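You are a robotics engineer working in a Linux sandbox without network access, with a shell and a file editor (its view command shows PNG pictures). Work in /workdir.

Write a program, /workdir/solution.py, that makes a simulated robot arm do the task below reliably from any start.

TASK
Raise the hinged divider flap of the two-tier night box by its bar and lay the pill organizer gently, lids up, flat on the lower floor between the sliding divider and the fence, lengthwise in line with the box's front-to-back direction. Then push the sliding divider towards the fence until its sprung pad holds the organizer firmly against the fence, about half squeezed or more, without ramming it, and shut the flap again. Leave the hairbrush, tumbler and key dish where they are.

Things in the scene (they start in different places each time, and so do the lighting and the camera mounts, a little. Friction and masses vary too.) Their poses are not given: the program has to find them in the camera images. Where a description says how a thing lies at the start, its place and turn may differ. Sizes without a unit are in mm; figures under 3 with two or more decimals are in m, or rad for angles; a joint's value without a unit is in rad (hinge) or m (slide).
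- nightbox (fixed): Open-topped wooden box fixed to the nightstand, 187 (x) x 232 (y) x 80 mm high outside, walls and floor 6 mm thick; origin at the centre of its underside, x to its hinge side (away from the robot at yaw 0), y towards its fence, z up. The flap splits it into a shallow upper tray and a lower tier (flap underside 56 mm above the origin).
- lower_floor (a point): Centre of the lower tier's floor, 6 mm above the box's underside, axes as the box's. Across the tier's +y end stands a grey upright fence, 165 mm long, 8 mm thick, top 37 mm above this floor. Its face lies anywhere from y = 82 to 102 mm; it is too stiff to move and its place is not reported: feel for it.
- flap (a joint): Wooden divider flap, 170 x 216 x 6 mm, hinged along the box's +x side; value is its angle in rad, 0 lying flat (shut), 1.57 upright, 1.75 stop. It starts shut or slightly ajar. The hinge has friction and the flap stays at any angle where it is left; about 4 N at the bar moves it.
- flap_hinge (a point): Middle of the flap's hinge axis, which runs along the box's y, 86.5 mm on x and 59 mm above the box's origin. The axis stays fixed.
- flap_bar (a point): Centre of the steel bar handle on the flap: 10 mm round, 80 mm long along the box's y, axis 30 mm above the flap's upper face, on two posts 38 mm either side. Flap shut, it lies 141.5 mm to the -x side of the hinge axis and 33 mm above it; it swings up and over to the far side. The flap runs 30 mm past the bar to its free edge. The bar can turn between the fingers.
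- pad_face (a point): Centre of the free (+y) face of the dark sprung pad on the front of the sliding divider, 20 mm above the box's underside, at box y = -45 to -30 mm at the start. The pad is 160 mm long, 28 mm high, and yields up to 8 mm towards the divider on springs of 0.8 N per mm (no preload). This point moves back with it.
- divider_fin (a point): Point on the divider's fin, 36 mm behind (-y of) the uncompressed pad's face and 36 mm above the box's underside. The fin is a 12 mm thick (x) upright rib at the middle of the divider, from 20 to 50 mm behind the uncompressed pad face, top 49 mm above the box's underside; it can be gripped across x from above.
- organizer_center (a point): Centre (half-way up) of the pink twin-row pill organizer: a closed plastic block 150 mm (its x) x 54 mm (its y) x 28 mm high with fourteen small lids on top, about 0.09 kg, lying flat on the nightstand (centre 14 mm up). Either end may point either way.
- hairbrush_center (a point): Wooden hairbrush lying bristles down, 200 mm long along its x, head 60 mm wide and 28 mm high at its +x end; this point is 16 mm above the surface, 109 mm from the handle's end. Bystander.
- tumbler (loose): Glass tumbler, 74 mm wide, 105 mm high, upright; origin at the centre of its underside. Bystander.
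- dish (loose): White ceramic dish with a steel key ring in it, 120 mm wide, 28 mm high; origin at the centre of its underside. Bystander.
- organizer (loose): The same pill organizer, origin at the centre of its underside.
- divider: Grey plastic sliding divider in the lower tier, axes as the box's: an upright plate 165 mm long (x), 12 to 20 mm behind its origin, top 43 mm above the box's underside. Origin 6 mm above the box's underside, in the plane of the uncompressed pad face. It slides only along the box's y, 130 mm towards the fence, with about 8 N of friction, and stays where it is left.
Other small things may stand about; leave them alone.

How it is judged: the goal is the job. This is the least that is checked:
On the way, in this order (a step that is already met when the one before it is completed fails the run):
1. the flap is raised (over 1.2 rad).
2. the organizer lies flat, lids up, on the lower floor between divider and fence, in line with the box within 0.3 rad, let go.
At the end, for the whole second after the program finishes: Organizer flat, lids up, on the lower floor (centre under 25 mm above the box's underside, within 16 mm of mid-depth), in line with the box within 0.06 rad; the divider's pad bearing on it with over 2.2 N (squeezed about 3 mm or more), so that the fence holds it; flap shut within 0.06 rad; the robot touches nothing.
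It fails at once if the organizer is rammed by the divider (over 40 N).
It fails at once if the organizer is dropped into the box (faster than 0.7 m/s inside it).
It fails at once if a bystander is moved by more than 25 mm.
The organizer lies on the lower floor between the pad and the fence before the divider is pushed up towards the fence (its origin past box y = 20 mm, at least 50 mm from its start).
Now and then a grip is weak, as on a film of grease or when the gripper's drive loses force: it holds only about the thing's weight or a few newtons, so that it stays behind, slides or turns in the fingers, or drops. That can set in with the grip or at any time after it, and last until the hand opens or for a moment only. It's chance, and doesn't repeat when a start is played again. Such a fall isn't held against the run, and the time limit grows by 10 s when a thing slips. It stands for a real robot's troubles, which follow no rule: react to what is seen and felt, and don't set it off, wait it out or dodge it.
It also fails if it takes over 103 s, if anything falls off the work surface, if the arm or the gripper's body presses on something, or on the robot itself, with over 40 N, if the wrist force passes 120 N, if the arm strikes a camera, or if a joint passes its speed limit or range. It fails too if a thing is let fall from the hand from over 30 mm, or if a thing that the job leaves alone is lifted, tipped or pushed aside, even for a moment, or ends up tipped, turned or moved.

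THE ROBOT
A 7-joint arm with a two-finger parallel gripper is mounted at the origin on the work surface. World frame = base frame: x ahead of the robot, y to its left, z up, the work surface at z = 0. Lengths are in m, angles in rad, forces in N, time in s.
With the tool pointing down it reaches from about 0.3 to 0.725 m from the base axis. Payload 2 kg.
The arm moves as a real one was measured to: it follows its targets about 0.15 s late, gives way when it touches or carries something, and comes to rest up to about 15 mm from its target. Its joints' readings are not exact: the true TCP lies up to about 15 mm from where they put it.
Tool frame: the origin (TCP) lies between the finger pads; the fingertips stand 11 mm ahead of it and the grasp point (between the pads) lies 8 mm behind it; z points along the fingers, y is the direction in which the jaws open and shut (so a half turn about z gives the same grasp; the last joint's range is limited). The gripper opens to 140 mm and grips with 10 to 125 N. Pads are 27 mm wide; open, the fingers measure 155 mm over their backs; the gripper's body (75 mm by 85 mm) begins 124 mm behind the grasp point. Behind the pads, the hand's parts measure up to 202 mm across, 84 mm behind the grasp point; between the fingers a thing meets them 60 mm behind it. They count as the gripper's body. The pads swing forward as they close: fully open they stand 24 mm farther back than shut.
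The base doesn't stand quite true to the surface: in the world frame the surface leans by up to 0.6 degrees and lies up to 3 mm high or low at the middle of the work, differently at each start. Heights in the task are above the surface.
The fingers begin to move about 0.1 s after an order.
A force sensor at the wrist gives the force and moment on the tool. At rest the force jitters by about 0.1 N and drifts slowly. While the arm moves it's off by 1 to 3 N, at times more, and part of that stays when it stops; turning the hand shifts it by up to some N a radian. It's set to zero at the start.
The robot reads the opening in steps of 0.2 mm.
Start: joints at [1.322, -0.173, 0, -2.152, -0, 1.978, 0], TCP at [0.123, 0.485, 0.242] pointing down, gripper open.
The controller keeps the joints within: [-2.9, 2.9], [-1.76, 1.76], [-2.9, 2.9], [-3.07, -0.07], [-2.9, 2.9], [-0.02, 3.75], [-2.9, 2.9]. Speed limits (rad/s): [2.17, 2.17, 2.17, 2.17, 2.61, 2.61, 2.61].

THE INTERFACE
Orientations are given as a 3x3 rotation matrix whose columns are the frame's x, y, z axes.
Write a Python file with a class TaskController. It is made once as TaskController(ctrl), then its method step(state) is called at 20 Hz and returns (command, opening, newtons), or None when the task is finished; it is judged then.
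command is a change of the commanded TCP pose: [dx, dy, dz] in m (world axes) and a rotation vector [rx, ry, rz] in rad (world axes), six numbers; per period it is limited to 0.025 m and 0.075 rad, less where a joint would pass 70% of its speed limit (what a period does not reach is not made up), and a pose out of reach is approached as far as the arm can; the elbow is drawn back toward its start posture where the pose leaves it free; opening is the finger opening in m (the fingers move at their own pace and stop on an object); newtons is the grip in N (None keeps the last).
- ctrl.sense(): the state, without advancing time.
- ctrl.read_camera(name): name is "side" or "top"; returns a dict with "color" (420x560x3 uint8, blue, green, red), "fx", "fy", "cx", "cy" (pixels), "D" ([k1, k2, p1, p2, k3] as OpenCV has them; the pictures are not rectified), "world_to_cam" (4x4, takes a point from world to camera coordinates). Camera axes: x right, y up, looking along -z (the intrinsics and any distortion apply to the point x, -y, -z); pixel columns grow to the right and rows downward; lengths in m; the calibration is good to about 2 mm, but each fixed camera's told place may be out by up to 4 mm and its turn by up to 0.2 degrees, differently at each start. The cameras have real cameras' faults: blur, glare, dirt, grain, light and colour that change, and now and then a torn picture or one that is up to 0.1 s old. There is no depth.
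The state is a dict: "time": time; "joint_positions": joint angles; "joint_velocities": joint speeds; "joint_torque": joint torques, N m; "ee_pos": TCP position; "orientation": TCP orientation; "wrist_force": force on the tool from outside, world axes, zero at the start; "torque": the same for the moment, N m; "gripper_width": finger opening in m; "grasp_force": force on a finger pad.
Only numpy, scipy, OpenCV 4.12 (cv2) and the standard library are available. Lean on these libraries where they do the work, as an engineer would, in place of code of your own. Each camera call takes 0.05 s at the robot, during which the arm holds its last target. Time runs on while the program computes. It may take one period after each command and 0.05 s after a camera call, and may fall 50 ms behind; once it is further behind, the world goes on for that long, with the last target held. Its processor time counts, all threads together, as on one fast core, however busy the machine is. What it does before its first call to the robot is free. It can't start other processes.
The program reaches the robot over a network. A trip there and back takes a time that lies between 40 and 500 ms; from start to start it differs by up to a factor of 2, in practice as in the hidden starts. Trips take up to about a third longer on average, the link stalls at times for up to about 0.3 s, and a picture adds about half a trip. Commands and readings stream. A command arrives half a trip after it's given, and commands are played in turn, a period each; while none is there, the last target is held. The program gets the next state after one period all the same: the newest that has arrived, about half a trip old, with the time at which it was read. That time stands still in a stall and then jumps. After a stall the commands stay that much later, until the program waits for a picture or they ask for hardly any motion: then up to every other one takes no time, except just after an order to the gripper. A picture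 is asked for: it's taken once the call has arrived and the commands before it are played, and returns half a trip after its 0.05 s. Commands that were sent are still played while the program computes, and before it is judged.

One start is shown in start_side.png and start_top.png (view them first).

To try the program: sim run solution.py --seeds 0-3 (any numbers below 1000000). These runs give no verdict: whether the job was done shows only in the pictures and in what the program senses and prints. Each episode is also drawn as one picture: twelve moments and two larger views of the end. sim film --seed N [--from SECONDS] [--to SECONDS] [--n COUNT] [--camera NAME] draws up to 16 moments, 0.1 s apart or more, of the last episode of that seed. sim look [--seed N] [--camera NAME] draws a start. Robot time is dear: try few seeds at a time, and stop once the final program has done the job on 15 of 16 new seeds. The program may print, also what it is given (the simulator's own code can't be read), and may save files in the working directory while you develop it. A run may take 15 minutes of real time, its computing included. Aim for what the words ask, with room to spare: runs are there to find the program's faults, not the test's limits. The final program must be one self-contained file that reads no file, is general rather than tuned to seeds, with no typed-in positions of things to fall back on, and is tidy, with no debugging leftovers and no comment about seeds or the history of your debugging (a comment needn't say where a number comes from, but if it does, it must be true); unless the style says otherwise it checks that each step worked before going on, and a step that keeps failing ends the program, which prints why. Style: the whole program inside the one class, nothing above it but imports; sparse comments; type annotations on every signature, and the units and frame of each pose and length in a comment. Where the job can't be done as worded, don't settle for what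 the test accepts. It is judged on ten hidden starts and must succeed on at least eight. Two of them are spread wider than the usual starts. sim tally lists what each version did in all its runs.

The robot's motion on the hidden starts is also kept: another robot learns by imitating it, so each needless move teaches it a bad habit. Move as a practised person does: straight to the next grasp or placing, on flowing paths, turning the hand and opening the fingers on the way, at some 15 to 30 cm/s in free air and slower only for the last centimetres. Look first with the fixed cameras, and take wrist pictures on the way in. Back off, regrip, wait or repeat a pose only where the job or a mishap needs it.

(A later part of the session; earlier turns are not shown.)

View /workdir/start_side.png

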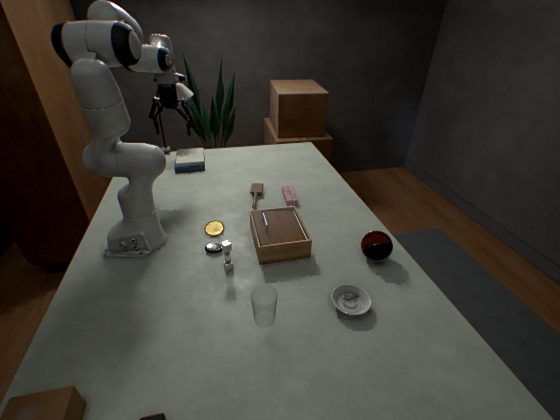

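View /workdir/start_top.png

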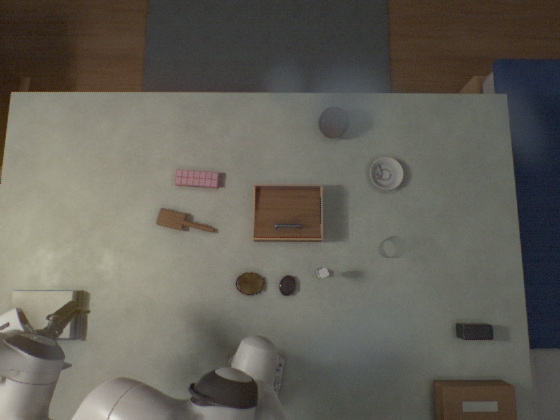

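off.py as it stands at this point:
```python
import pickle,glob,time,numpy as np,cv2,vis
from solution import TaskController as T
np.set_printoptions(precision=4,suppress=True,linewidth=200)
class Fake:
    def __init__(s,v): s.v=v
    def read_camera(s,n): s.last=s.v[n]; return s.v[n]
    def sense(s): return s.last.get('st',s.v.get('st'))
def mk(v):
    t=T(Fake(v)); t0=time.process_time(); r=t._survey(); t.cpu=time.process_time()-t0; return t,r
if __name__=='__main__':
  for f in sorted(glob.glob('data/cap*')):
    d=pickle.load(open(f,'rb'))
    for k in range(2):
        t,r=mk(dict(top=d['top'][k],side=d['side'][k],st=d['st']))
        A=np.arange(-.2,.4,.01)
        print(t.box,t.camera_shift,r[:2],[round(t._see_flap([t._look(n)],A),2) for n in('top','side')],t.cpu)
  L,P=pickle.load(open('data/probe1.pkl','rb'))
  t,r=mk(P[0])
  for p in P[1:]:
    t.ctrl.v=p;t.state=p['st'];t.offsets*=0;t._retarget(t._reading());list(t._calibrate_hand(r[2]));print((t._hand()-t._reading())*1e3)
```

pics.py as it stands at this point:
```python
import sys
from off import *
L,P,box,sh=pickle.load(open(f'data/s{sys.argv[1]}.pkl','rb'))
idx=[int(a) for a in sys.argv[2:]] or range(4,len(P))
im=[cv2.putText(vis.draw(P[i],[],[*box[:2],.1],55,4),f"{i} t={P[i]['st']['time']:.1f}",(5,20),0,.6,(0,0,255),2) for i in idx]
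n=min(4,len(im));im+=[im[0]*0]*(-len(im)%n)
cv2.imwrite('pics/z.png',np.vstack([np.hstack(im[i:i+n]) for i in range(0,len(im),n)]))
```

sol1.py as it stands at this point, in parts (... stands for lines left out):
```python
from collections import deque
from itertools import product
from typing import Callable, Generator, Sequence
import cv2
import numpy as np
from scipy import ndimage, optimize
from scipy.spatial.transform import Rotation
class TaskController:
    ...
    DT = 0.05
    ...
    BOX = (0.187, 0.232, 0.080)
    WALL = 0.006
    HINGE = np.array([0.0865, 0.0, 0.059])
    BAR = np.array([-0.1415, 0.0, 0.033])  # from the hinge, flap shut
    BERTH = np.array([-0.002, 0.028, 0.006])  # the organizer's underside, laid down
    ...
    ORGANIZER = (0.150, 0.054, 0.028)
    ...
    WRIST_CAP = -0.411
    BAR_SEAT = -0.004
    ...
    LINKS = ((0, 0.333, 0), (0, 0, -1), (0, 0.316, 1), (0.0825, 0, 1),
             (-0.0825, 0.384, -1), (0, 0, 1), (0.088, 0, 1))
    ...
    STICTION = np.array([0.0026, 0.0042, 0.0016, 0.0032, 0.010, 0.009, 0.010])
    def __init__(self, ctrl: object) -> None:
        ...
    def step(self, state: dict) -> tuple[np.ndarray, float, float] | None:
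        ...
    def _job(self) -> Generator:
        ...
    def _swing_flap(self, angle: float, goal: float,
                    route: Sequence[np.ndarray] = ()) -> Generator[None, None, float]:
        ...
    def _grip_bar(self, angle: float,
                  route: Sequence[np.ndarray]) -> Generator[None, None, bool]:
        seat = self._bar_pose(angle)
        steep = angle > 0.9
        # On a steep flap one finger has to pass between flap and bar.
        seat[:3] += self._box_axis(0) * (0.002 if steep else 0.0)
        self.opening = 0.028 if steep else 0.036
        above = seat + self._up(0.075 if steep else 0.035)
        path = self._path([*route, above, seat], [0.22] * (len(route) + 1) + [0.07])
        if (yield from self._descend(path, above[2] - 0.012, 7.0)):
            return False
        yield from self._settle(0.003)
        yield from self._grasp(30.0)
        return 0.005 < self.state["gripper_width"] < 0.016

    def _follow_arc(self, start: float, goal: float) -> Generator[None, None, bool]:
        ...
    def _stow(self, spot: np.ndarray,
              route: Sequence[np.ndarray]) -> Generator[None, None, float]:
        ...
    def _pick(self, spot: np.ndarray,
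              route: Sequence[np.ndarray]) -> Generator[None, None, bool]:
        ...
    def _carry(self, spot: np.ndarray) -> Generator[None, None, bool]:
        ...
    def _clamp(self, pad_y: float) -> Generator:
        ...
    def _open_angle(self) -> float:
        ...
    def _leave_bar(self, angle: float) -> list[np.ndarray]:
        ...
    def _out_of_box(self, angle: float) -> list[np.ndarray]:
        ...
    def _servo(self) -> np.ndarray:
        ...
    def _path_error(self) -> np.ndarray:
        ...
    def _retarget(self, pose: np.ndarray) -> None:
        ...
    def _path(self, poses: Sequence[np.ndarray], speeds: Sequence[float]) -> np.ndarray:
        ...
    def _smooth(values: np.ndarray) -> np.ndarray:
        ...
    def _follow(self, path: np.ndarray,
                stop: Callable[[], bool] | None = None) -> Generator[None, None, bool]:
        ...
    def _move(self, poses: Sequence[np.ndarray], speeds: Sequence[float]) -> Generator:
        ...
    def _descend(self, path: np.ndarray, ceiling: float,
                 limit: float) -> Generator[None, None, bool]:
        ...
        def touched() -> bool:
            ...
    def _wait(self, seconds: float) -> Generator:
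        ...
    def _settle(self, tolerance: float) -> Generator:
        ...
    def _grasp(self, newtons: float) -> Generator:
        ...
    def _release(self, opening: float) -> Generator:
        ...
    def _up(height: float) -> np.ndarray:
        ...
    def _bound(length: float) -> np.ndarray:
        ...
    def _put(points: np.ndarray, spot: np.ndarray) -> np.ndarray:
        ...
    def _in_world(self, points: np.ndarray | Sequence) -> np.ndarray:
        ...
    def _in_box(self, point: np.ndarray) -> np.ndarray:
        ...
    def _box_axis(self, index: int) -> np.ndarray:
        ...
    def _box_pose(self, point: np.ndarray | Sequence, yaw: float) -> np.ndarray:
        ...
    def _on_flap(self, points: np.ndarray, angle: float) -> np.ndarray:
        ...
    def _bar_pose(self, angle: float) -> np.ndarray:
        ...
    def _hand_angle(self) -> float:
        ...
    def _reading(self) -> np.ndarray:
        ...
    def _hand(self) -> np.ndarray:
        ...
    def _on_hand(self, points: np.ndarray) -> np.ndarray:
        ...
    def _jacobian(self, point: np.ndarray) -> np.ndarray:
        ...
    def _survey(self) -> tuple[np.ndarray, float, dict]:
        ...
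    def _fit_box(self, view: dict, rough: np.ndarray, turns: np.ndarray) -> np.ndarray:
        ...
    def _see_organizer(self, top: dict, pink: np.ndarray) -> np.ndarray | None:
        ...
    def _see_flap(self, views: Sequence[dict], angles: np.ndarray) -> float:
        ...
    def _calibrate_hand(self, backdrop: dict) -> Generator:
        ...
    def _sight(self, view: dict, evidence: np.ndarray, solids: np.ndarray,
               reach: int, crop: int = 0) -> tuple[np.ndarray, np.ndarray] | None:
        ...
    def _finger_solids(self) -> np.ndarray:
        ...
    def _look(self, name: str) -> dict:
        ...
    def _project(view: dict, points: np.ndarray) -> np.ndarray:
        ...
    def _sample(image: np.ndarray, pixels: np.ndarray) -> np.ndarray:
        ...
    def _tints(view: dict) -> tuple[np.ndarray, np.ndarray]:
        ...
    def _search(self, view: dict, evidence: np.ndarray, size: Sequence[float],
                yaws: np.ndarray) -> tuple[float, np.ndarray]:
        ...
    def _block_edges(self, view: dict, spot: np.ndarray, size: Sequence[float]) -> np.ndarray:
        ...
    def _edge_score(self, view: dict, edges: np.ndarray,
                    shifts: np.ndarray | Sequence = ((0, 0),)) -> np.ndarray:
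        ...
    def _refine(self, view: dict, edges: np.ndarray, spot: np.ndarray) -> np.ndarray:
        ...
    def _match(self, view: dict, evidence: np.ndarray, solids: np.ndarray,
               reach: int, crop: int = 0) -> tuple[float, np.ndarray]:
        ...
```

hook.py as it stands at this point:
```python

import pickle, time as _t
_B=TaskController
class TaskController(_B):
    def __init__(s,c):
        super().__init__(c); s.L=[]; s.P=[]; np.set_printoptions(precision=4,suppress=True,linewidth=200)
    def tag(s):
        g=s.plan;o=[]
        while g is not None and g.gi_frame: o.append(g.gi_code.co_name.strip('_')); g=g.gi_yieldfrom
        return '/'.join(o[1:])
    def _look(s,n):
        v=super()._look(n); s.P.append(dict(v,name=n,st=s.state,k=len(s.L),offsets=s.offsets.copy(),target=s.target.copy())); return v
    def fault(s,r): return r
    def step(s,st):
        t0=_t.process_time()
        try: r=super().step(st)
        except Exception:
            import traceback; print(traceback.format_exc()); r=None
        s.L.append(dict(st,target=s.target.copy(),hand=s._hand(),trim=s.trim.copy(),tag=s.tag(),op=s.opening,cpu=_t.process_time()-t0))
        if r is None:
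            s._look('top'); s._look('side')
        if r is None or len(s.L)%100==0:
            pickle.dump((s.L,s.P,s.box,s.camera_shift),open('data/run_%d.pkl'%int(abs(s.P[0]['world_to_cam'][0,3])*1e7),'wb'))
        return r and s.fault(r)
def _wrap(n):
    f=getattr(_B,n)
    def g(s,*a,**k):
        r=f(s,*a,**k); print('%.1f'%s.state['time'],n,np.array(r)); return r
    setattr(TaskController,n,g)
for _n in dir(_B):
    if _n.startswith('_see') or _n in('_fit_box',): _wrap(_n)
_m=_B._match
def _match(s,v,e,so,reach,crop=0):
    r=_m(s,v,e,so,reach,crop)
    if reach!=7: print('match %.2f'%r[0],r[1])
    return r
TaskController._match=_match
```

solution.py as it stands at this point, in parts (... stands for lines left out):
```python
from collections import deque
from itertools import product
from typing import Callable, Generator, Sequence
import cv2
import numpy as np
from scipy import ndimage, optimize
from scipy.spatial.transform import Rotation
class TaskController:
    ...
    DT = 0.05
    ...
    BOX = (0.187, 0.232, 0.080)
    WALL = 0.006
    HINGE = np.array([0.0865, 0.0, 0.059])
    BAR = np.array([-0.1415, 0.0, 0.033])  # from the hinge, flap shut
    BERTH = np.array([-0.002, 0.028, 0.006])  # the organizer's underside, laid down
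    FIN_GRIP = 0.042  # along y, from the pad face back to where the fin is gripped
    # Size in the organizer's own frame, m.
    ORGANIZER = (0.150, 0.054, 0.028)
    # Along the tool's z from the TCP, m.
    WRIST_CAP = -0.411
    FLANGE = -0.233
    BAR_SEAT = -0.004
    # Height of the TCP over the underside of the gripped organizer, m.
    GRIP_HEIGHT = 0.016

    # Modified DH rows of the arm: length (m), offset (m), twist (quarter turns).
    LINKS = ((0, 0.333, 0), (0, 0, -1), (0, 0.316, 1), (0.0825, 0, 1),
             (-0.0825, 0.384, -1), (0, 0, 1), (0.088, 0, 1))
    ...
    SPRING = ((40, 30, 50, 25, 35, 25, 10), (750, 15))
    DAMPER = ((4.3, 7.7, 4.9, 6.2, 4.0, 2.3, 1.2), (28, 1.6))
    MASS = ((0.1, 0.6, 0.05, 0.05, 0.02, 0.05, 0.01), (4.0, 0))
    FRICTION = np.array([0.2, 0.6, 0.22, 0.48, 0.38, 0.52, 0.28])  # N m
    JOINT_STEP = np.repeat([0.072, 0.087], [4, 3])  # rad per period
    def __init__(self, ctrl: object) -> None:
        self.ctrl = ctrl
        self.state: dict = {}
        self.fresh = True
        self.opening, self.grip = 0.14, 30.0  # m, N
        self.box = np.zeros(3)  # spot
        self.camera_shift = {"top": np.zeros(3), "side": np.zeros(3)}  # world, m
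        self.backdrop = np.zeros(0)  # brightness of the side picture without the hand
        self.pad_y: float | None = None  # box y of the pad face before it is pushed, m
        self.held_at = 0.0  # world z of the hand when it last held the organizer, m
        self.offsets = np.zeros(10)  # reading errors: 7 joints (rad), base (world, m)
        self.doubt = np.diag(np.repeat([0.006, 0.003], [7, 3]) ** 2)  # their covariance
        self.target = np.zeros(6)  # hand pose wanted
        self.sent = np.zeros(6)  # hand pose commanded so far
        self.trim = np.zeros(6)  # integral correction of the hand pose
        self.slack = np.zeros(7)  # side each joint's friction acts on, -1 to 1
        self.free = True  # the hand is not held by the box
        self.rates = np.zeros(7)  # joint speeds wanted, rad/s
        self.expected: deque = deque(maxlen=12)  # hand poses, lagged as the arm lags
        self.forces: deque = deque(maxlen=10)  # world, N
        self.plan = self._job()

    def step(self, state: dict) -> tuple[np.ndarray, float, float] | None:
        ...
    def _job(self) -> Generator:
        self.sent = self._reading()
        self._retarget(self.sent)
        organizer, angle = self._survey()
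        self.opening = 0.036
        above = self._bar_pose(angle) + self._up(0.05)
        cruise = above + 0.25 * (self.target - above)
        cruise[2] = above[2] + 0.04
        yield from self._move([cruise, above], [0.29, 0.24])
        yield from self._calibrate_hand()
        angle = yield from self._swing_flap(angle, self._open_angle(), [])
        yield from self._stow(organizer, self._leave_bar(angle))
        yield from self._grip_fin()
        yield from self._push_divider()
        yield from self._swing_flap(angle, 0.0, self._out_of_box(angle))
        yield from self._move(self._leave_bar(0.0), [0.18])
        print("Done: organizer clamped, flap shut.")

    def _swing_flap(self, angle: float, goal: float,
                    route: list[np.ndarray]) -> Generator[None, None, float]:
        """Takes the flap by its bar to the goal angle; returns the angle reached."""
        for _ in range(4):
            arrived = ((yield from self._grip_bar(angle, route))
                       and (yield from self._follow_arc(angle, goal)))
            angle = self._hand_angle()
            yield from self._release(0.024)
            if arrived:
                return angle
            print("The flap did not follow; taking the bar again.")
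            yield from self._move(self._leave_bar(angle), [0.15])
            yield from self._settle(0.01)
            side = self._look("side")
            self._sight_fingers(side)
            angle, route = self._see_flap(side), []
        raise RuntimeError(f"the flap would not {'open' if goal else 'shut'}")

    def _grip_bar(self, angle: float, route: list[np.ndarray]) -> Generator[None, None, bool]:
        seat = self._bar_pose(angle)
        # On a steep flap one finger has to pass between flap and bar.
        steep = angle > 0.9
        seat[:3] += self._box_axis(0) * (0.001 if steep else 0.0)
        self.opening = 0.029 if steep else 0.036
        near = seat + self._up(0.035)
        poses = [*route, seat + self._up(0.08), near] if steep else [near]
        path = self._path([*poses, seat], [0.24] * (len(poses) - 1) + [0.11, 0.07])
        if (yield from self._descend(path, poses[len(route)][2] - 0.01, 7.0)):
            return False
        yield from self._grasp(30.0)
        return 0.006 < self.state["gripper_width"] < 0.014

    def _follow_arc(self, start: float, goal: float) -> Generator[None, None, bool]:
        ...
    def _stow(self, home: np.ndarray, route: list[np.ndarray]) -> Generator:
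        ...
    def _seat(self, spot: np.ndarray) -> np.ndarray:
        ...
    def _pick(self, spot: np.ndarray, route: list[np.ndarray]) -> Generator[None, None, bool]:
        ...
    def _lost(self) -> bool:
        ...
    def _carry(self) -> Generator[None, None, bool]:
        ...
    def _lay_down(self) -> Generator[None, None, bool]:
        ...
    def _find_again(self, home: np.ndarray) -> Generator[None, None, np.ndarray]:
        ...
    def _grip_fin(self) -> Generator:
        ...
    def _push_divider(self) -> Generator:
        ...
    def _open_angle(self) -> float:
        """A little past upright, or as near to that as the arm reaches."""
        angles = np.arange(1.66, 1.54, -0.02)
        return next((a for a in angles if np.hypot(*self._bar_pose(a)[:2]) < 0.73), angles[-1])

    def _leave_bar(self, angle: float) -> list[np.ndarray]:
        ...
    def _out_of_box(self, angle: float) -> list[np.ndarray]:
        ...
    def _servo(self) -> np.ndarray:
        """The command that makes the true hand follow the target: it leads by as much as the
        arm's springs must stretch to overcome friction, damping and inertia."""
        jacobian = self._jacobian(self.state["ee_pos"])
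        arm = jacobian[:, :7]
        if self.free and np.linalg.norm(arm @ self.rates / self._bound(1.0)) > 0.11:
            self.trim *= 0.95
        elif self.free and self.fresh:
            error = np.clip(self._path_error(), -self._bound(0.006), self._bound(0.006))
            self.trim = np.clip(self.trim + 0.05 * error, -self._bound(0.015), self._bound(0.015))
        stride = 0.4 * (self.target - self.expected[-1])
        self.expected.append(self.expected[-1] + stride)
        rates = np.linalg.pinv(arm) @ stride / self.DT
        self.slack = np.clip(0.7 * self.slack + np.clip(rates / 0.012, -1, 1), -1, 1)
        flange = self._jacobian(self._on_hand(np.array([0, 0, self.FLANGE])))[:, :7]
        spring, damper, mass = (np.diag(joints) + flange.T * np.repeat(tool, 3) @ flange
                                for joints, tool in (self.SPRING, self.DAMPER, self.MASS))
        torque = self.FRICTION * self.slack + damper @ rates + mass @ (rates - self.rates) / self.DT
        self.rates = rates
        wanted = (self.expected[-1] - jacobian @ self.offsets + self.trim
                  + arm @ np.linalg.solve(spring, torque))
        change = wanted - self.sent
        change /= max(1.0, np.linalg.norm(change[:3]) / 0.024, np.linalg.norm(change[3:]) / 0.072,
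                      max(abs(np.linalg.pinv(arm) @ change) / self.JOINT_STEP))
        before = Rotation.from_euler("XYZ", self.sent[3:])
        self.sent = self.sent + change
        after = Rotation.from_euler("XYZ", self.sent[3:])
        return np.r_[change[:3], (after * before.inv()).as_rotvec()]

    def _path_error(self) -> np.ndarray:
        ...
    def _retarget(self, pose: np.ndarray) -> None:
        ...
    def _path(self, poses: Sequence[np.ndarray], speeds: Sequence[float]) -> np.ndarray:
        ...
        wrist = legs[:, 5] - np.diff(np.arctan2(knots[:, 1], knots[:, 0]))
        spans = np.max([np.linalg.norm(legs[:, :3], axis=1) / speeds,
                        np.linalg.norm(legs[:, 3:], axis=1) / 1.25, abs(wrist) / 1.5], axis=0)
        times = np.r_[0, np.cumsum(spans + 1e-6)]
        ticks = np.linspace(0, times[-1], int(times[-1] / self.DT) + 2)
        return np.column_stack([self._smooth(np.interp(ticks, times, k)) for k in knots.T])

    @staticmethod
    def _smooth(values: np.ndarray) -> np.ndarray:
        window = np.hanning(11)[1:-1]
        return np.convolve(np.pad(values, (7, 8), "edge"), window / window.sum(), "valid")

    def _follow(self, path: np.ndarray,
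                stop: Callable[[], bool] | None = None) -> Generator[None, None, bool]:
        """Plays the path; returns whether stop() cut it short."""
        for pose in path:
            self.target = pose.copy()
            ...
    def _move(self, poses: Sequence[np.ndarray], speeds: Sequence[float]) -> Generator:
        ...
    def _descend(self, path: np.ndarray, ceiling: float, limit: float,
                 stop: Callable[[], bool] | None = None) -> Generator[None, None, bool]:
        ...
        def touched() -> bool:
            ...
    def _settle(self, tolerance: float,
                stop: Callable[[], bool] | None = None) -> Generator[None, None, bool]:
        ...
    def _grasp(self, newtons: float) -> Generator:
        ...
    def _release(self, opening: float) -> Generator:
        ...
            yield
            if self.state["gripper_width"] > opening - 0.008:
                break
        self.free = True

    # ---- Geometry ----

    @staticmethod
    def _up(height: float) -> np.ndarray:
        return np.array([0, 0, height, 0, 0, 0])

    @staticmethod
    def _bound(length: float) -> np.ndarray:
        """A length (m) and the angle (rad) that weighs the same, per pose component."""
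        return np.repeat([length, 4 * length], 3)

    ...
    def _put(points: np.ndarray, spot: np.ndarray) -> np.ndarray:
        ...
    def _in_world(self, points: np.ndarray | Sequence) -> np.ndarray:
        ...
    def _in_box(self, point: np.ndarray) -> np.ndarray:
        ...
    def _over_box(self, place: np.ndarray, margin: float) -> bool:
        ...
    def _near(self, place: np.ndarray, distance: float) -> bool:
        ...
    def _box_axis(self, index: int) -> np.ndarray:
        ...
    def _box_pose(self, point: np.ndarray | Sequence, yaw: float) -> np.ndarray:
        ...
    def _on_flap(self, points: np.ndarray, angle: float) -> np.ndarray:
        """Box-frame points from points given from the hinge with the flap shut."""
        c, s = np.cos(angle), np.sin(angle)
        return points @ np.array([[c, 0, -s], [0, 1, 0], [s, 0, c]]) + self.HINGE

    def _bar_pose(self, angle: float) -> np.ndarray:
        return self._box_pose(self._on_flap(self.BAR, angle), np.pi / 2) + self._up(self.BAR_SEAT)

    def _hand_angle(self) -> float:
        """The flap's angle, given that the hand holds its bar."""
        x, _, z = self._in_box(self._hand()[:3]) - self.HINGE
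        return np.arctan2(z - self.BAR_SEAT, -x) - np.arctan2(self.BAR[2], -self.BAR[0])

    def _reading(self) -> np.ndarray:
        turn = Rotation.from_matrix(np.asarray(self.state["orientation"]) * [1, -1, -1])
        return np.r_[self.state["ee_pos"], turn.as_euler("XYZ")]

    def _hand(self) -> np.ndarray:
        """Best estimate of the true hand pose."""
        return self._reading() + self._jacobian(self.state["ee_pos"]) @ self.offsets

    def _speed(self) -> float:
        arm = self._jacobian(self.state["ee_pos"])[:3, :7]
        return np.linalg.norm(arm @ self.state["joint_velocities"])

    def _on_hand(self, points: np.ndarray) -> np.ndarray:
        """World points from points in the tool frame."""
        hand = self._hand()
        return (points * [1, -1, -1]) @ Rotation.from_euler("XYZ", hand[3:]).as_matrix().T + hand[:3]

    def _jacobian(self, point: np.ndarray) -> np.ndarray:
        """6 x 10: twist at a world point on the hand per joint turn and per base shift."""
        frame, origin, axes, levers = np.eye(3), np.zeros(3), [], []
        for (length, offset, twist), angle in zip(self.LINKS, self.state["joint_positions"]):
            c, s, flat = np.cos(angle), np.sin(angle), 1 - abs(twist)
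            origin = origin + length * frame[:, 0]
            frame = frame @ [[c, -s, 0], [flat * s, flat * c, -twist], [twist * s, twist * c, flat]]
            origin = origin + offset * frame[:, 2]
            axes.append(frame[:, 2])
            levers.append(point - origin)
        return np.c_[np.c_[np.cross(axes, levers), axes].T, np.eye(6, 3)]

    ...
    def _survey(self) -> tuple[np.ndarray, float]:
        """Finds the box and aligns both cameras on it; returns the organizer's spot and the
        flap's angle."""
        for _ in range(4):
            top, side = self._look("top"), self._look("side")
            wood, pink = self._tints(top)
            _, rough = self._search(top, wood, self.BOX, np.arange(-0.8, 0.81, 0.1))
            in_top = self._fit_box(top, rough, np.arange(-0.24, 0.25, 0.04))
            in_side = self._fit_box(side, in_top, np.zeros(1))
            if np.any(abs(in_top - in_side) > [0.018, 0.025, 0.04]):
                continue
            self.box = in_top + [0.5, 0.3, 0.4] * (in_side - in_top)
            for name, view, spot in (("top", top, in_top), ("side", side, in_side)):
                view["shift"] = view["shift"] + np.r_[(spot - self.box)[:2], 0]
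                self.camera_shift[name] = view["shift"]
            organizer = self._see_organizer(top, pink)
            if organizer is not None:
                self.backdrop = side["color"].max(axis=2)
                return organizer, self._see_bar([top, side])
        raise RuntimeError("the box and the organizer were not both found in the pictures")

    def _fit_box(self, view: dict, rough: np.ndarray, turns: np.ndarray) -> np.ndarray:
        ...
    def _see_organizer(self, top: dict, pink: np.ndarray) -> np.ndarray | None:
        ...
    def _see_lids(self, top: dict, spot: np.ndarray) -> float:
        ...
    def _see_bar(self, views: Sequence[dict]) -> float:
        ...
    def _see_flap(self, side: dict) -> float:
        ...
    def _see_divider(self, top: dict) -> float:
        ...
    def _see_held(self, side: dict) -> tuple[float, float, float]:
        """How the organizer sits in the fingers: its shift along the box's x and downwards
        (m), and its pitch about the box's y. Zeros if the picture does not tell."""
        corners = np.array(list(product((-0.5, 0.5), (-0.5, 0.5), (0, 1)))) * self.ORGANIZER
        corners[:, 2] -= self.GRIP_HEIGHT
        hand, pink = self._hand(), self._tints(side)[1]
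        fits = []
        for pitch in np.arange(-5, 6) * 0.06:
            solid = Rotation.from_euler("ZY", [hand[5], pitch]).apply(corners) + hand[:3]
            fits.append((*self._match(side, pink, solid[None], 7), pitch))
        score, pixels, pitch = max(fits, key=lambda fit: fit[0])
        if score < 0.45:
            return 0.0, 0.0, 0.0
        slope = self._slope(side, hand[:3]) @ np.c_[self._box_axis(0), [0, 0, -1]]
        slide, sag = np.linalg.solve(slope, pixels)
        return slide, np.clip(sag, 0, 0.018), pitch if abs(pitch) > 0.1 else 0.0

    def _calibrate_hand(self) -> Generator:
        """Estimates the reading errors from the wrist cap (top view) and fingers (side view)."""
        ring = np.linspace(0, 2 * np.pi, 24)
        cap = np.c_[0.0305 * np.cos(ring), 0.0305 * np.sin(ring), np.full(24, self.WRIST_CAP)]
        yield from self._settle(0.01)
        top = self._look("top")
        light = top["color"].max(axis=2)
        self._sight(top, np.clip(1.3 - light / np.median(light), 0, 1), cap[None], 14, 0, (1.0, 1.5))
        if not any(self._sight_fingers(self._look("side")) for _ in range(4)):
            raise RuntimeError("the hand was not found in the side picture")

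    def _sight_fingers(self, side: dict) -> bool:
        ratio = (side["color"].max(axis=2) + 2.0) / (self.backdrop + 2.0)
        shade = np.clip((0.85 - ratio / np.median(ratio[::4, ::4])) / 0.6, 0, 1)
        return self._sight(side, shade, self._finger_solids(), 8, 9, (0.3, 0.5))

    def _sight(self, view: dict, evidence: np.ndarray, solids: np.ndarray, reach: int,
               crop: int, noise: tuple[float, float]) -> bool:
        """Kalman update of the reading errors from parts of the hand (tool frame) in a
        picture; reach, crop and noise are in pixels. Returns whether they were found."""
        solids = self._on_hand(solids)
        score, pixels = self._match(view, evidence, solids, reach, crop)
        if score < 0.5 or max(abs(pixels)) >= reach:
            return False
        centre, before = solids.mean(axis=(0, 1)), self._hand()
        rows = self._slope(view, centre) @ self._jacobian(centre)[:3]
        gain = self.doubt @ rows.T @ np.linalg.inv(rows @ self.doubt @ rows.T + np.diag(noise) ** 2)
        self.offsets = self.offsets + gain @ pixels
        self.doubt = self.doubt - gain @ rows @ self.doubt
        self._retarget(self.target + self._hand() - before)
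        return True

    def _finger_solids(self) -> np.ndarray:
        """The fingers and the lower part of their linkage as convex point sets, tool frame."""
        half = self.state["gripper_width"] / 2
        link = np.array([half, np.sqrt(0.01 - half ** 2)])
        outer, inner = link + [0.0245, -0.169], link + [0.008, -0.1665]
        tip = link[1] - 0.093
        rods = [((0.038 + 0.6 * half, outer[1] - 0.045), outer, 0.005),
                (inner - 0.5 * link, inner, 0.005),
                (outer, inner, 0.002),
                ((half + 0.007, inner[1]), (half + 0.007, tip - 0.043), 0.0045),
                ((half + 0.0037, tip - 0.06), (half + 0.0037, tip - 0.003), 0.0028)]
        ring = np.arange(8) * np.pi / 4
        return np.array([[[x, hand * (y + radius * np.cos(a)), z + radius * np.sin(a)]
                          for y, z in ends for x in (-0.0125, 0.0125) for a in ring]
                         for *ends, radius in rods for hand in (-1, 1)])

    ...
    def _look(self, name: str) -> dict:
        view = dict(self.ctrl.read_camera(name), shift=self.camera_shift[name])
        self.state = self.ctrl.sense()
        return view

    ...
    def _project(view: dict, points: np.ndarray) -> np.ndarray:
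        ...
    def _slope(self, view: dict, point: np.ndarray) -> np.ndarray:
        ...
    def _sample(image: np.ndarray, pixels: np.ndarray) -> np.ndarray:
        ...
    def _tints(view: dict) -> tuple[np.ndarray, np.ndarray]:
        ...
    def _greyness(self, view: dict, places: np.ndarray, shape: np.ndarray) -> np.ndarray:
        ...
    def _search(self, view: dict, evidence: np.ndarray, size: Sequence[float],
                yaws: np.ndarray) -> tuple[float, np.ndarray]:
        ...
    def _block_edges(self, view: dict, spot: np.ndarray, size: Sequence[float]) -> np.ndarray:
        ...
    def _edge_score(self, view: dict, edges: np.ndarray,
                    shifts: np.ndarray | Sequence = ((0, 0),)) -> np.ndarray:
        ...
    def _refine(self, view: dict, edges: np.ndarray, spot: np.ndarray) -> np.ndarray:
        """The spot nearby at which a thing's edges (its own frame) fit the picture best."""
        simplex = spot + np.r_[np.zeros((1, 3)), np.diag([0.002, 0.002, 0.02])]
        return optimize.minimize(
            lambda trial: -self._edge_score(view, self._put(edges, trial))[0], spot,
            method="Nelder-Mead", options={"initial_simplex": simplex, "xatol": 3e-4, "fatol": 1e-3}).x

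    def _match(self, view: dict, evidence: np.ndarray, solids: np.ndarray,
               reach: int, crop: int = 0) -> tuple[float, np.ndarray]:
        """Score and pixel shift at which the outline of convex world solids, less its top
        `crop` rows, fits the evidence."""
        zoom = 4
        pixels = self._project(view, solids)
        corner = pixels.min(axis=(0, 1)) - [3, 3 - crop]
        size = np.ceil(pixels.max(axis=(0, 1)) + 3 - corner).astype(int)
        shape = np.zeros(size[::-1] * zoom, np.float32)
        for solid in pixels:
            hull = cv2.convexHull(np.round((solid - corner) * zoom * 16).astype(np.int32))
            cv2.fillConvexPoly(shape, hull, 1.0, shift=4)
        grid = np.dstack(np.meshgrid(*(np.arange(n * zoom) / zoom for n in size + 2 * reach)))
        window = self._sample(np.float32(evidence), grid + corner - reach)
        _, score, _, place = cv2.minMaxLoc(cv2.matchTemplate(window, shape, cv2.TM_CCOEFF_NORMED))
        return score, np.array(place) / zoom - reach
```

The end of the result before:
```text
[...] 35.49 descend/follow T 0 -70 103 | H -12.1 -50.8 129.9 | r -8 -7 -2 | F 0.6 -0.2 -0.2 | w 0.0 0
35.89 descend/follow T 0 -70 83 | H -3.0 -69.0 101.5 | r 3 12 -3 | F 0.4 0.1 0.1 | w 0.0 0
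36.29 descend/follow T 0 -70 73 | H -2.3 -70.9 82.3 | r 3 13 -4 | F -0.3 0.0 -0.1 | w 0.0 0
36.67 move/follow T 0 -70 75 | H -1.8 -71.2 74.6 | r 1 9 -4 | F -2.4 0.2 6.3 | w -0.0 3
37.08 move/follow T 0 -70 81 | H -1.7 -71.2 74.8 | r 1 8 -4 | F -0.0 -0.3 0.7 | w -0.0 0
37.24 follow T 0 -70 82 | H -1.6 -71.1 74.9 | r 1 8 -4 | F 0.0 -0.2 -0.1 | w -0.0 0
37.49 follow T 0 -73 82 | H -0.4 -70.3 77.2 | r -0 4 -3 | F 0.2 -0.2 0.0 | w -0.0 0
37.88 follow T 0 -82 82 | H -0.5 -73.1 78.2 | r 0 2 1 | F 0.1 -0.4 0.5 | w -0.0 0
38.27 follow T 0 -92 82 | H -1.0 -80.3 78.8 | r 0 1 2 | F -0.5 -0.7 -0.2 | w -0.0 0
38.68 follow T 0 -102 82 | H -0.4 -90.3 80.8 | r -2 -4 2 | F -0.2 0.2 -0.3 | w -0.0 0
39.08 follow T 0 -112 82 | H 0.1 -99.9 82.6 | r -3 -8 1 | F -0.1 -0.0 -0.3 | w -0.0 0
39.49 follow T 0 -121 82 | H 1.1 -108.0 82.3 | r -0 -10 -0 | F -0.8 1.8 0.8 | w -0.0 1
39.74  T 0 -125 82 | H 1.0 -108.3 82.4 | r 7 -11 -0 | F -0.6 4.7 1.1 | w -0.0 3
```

```bash
cd /workdir; sed -i 's/link + \[0.0245, -0.169\], link + \[0.008, -0.1665\]/link + [0.0245, -0.165], link + [0.008, -0.1625]/; s/link\[1\] - 0.093/link[1] - 0.089/' solution.py; cat > o5.py <<'E'
from off import *
out=[]
def ov(t,v,S,px,k=8):
    S=t._project(v,S)+px;c=S.mean((0,1)).astype(int)-[35,35]
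    im=cv2.resize(v['color'][c[1]:c[1]+70,c[0]:c[0]+70],None,fx=k,fy=k,interpolation=cv2.INTER_CUBIC)
    im=(255*(im/255)**.6).astype(np.uint8);m=np.zeros(im.shape[:2],np.uint8)
    for s in S: cv2.fillConvexPoly(m,cv2.convexHull(((s-c+.5)*k).astype(np.int32)),1)
    cv2.drawContours(im,cv2.findContours(m,cv2.RETR_LIST,1)[0],-1,(0,255,0));return im
if __name__=='__main__':
  for f in sorted(glob.glob('data/cap*')):
    d=pickle.load(open(f,'rb'));t,r=mk(dict(top=d['top'][0],side=d['side'][0],st=d['st']))
    v=t._look('top');l=v['color'].max(2);S=t._on_hand(t._finger_solids())
    sc,px=t._match(v,np.clip(1.1-l/np.median(l),0,1),S[1::2],8);print(sc,px,t.camera_shift)
    out.append(np.vstack([ov(t,v,S,0),ov(t,t._look('side'),S,0)]))
  cv2.imwrite('pics/z.png',np.hstack(out))
E
python3 o5.py
```

View /workdir/pics/z.png

```text
0.6556561589241028 [2.   5.75] {'top': array([-0.0003,  0.0031,  0.    ]), 'side': array([ 0.0003, -0.0073,  0.    ])}
0.4614301323890686 [-2.   6.5] {'top': array([-0.0005, -0.0002,  0.    ]), 'side': array([0.0005, 0.0004, 0.    ])}
0.5176404118537903 [-1.75  8.  ] {'top': array([0.0035, 0.0003, 0.    ]), 'side': array([-0.0035, -0.0008,  0.    ])}
```

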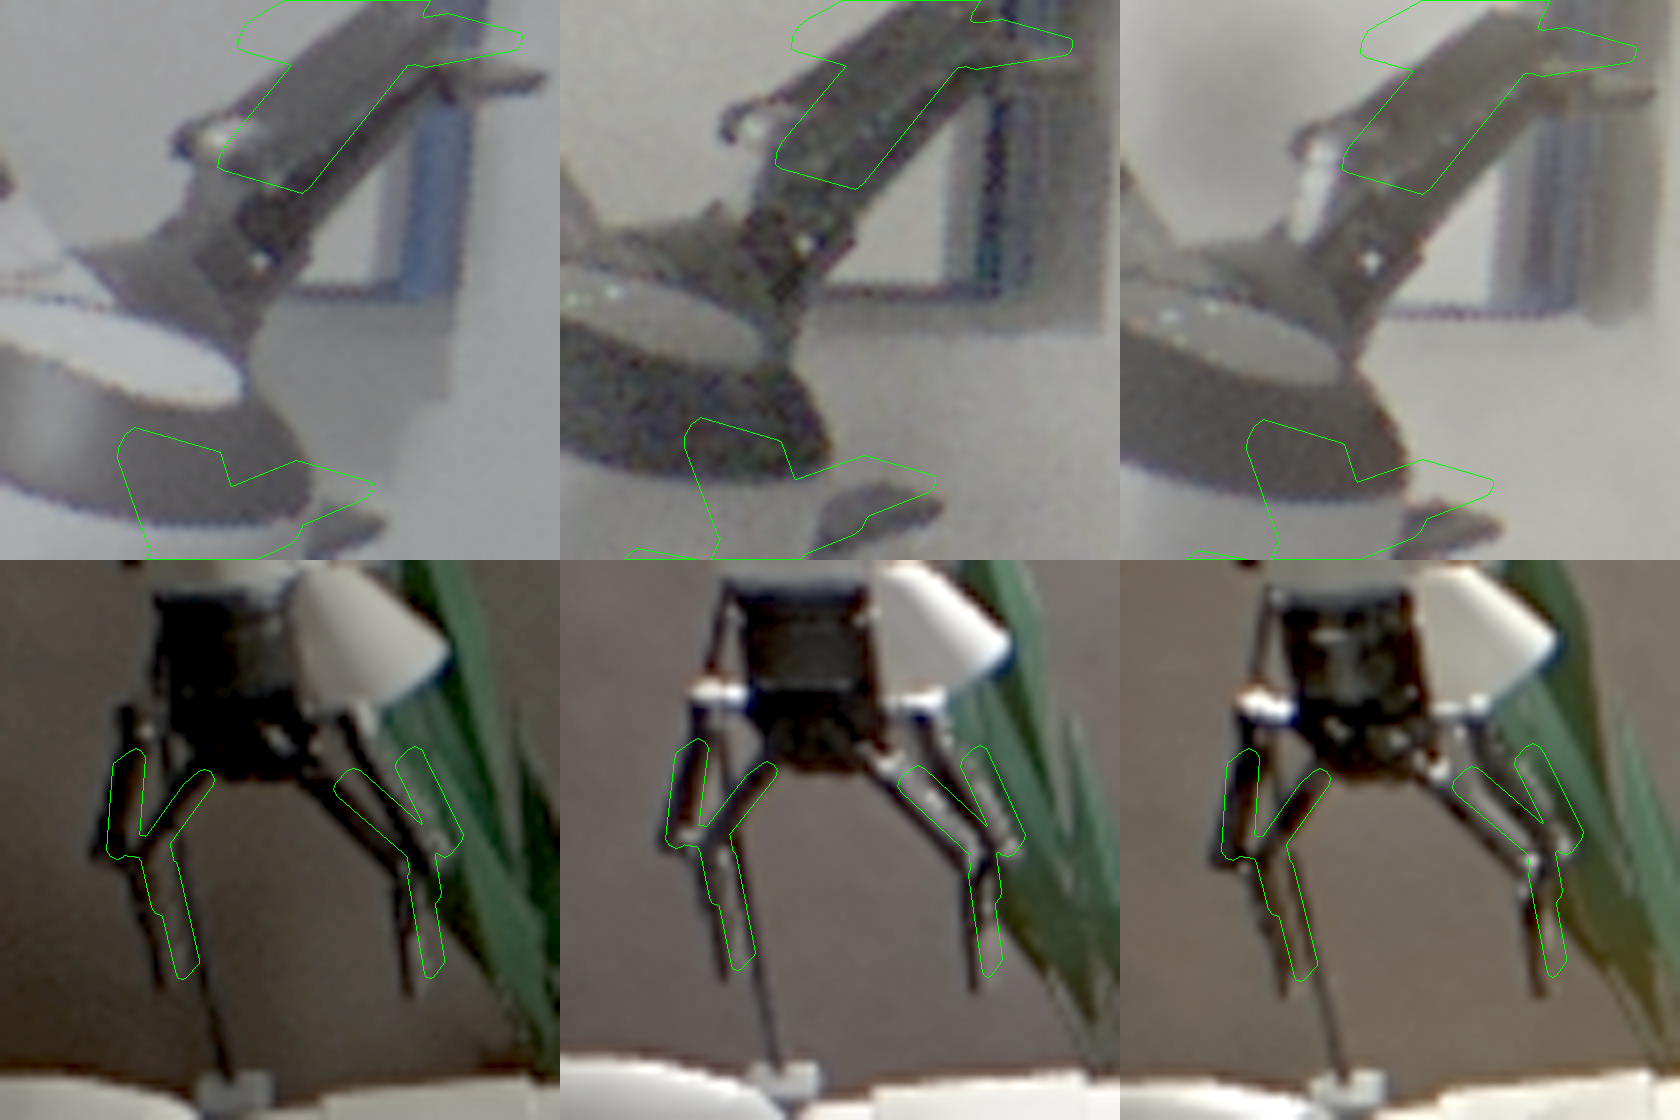

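```bash
cd /workdir; cat > ed.py <<'E'
s=open('solution.py').read()
def rep(a,b):
    global s
    assert s.count(a)==1,(a,s.count(a)); s=s.replace(a,b); open('solution.py','w').write(s)
def span(a,b,new):
    global s
    i=s.index(a); j=s.index(b,i) if b else len(s); s=s[:i]+new+s[j:]; open('solution.py','w').write(s)
E
python3 - <<'E'
from ed import *
span("    def _match(self",None,'''    def _match(self, view: dict, evidence: np.ndarray, solids: np.ndarray, foci: np.ndarray,
               radius: int, reach: int) -> tuple[float, np.ndarray]:
        """Score and pixel shift, up to `reach`, at which the outline of convex world solids fits
        the evidence within `radius` pixels of the world points `foci`."""
        zoom = 4
        centres = self._project(view, foci)
        corner = centres.min(axis=0) - radius
        size = np.ceil(np.ptp(centres, axis=0)).astype(int) + 2 * radius
        shape, mask = np.zeros((2, *size[::-1] * zoom), np.float32)
        for solid in self._project(view, solids):
            hull = cv2.convexHull(np.round((solid - corner) * zoom * 16).astype(np.int32))
            cv2.fillConvexPoly(shape, hull, 1.0, shift=4)
        for centre in centres:
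            cv2.circle(mask, np.int32((centre - corner) * zoom), radius * zoom, 1.0, -1)
        grid = np.dstack(np.meshgrid(*(np.arange(n * zoom) / zoom for n in size + 2 * reach)))
        window = self._sample(np.float32(evidence), grid + corner - reach)
        shape = (shape - shape[mask > 0].mean()) * mask
        overlap, mean, square = (cv2.matchTemplate(a, b, cv2.TM_CCORR) / mask.sum()
                                 for a, b in ((window, shape), (window, mask), (window ** 2, mask)))
        # The floor under the variance keeps blank patches from scoring well.
        scores = overlap / np.sqrt((square - mean ** 2 + 0.01) * shape[mask > 0].var())
        _, score, _, place = cv2.minMaxLoc(scores)
        return score, np.array(place) / zoom - reach
''')
rep("self._match(side, pink, solid[None], 7)","self._match(side, pink, solid[None], solid, 9, 7)")
span("    def _calibrate_hand(self","    def _finger_solids",'''    def _calibrate_hand(self) -> Generator:
        """Estimates the reading errors from the hand as seen here and at the start."""
        yield from self._settle(0.01)
        top = self._look("top")
        if not any(self._sight_fingers(self._look("side"), self.first["side"], 24, (0.3, 0.5))
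                   for _ in range(4)):
            raise RuntimeError("the hand was not found in the side picture")
        # From above, the wrist hides the fingers here, but its dark cap shows.
        ring = np.linspace(0, 2 * np.pi, 24, endpoint=False)
        cap = np.c_[0.0305 * np.cos(ring), 0.0305 * np.sin(ring), np.full(24, self.WRIST_CAP)][None]
        light = top["color"].max(axis=2)
        dark = np.clip(1.3 - light / np.median(light), 0, 1)
        self._sight(top, dark, cap, cap.mean(axis=1), 19, (1.0, 1.5))
        self._sight_fingers(self.first["top"], top, 10, (1.5, 1.0))

    def _sight_fingers(self, view: dict, backdrop: dict, radius: int,
                       noise: tuple[float, float]) -> bool:
        ratio = (view["color"].max(axis=2) + 2.0) / (backdrop["color"].max(axis=2) + 2.0)
        shade = np.clip((0.85 - ratio / np.median(ratio[::4, ::4])) / 0.6, 0, 1)
        solids = self._finger_solids(view["state"]["gripper_width"])
        tips = solids[-2:, 16:].mean(axis=1)
        return self._sight(view, shade, solids, tips, radius, noise)

    def _sight(self, view: dict, evidence: np.ndarray, solids: np.ndarray, foci: np.ndarray,
               radius: int, noise: tuple[float, float]) -> bool:
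        """Kalman update of the reading errors from parts of the hand (tool frame) in a
        picture; radius and noise are in pixels. Returns whether they were found."""
        state, before, reach = view["state"], self._hand(), 11
        solids, foci = self._on_hand(solids, state), self._on_hand(foci, state)
        score, pixels = self._match(view, evidence, solids, foci, radius, reach)
        centre = foci.mean(axis=0)
        rows = self._slope(view, centre) @ self._jacobian(centre, state)[:3]
        weight = np.linalg.inv(rows @ self.doubt @ rows.T + np.diag(noise) ** 2)
        if score < 0.45 or max(abs(pixels)) >= reach or pixels @ weight @ pixels > 16:
            return False
        gain = self.doubt @ rows.T @ weight
        self.offsets = self.offsets + gain @ pixels
        self.doubt = self.doubt - gain @ rows @ self.doubt
        self._retarget(self.target + self._hand() - before)
        return True

''')
rep('''    def _finger_solids(self) -> np.ndarray:
        """The fingers and the lower part of their linkage as convex point sets, tool frame."""
        half = self.state["gripper_width"] / 2''','''    @staticmethod
    def _finger_solids(opening: float) -> np.ndarray:
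        """The fingers and their lower linkage as convex point sets (tool frame, m), pads last."""
        half = opening / 2''')
rep("            self._sight_fingers(side)\n",'            self._sight_fingers(side, self.first["side"], 24, (0.5, 1.0))\n')
rep("        self.backdrop = np.zeros(0)  # brightness of the side picture without the hand\n","        self.first: dict[str, dict] = {}  # each camera's picture of the start\n")
rep('self.backdrop = side["color"].max(axis=2)','self.first = {"top": top, "side": side}')
rep('        self.state = self.ctrl.sense()\n','        self.state = view["state"] = self.ctrl.sense()\n')
span("    def _hand_angle(self","        frame, origin, axes",'''    def _hand_angle(self) -> float:
        """The flap's angle, given that the hand holds its bar."""
        x, _, z = self._in_box(self._hand()[:3]) - self.HINGE
        if x > -0.05:  # The bar may have crept along the fingers, but not across them.
            z = self.BAR_SEAT + np.sqrt(max(self.BAR @ self.BAR - x * x, 0.0))
        return np.arctan2(z - self.BAR_SEAT, -x) - np.arctan2(self.BAR[2], -self.BAR[0])

    def _hand(self, state: dict | None = None) -> np.ndarray:
        """Best estimate of the true hand pose, now or in an earlier state."""
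        state = state or self.state
        turn = Rotation.from_matrix(np.asarray(state["orientation"]) * [1, -1, -1])
        reading = np.r_[state["ee_pos"], turn.as_euler("XYZ")]
        return reading + self._jacobian(state["ee_pos"], state) @ self.offsets

    def _speed(self) -> float:
        arm = self._jacobian(self.state["ee_pos"], self.state)[:3, :7]
        return np.linalg.norm(arm @ self.state["joint_velocities"])

    def _on_hand(self, points: np.ndarray, state: dict) -> np.ndarray:
        """World points from points in the tool frame."""
        hand = self._hand(state)
        return points * [1, -1, -1] @ Rotation.from_euler("XYZ", hand[3:]).as_matrix().T + hand[:3]

    def _jacobian(self, point: np.ndarray, state: dict) -> np.ndarray:
        """6 x 10: twist at a world point on the hand per joint turn and per base shift."""
''')
rep('zip(self.LINKS, self.state["joint_positions"])','zip(self.LINKS, state["joint_positions"])')
rep('jacobian = self._jacobian(self.state["ee_pos"])','jacobian = self._jacobian(self.state["ee_pos"], self.state)')
rep("flange = self._jacobian(self._on_hand(np.array([0, 0, self.FLANGE])))[:, :7]","flange = self._on_hand(np.array([0, 0, self.FLANGE]), self.state)\n        flange = self._jacobian(flange, self.state)[:, :7]")
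rep("self.sent = self._reading()","self.sent = self._hand()")
rep("BAR_SEAT = -0.004","BAR_SEAT = -0.006")
rep("(0.001 if steep else 0.0)","(0.002 if steep else 0.0)")
rep("0.029 if steep","0.028 if steep")
rep("np.arange(1.66, 1.54, -0.02)","np.arange(1.63, 1.56, -0.02)")
rep("np.repeat([0.006, 0.003], [7, 3])","np.repeat([0.006, 0.014, 0.003], [4, 3, 3])")
E
python3 - <<'E'
s=open('hook.py').read()
s=s.replace("def _match(s,v,e,so,reach,crop=0):\n    r=_m(s,v,e,so,reach,crop)","def _match(s,v,e,so,f,ra,reach):\n    r=_m(s,v,e,so,f,ra,reach)").replace("'match %.2f'%r[0]","'match r%d %.2f'%(ra,r[0])")
open('hook.py','w').write(s)
E
cat > o6.py <<'E'
import sys
from off import *
np.set_printoptions(precision=1)
def load(n):
    L,P,box,sh=pickle.load(open(f'data/s{n}.pkl','rb'))
    for p in P:p.pop('detail',0)
    t,r=mk(dict(top=P[0],side=P[1]));t._retarget(t._hand());return t,r,L,P
if __name__=='__main__':
  for n in sys.argv[1:]:
    t,r,L,P=load(n);m=t._match;o=[]
    def mm(*a):
        x=m(*a);o.append('%.2f %s'%x);return x
    t._match=mm;t.ctrl.v=dict(top=P[2],side=P[3]);list(t._calibrate_hand())
    l=[l for l in L if 'push_div' in l['tag']];l=l[0] if l else L[-1]
    print(n,o,t.offsets*1e3,'new-old',(t._hand(l)-l['hand'])[:3]*1e3,'tot',(t._hand(l)[:3]-l['ee_pos'])*1e3)
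E
python3 o6.py 2
```

```text
2 ['0.87 [-0.8 -1.2]', '0.82 [ 0.8 -1. ]', '0.66 [1. 2.]'] [ 3.6 -1.   3.5  0.4 12.4 -8.5  0.  -0.4 -0.9  1.1] new-old [2.8 3.7 1.3] tot [-0.2  5.8  1.1]
```

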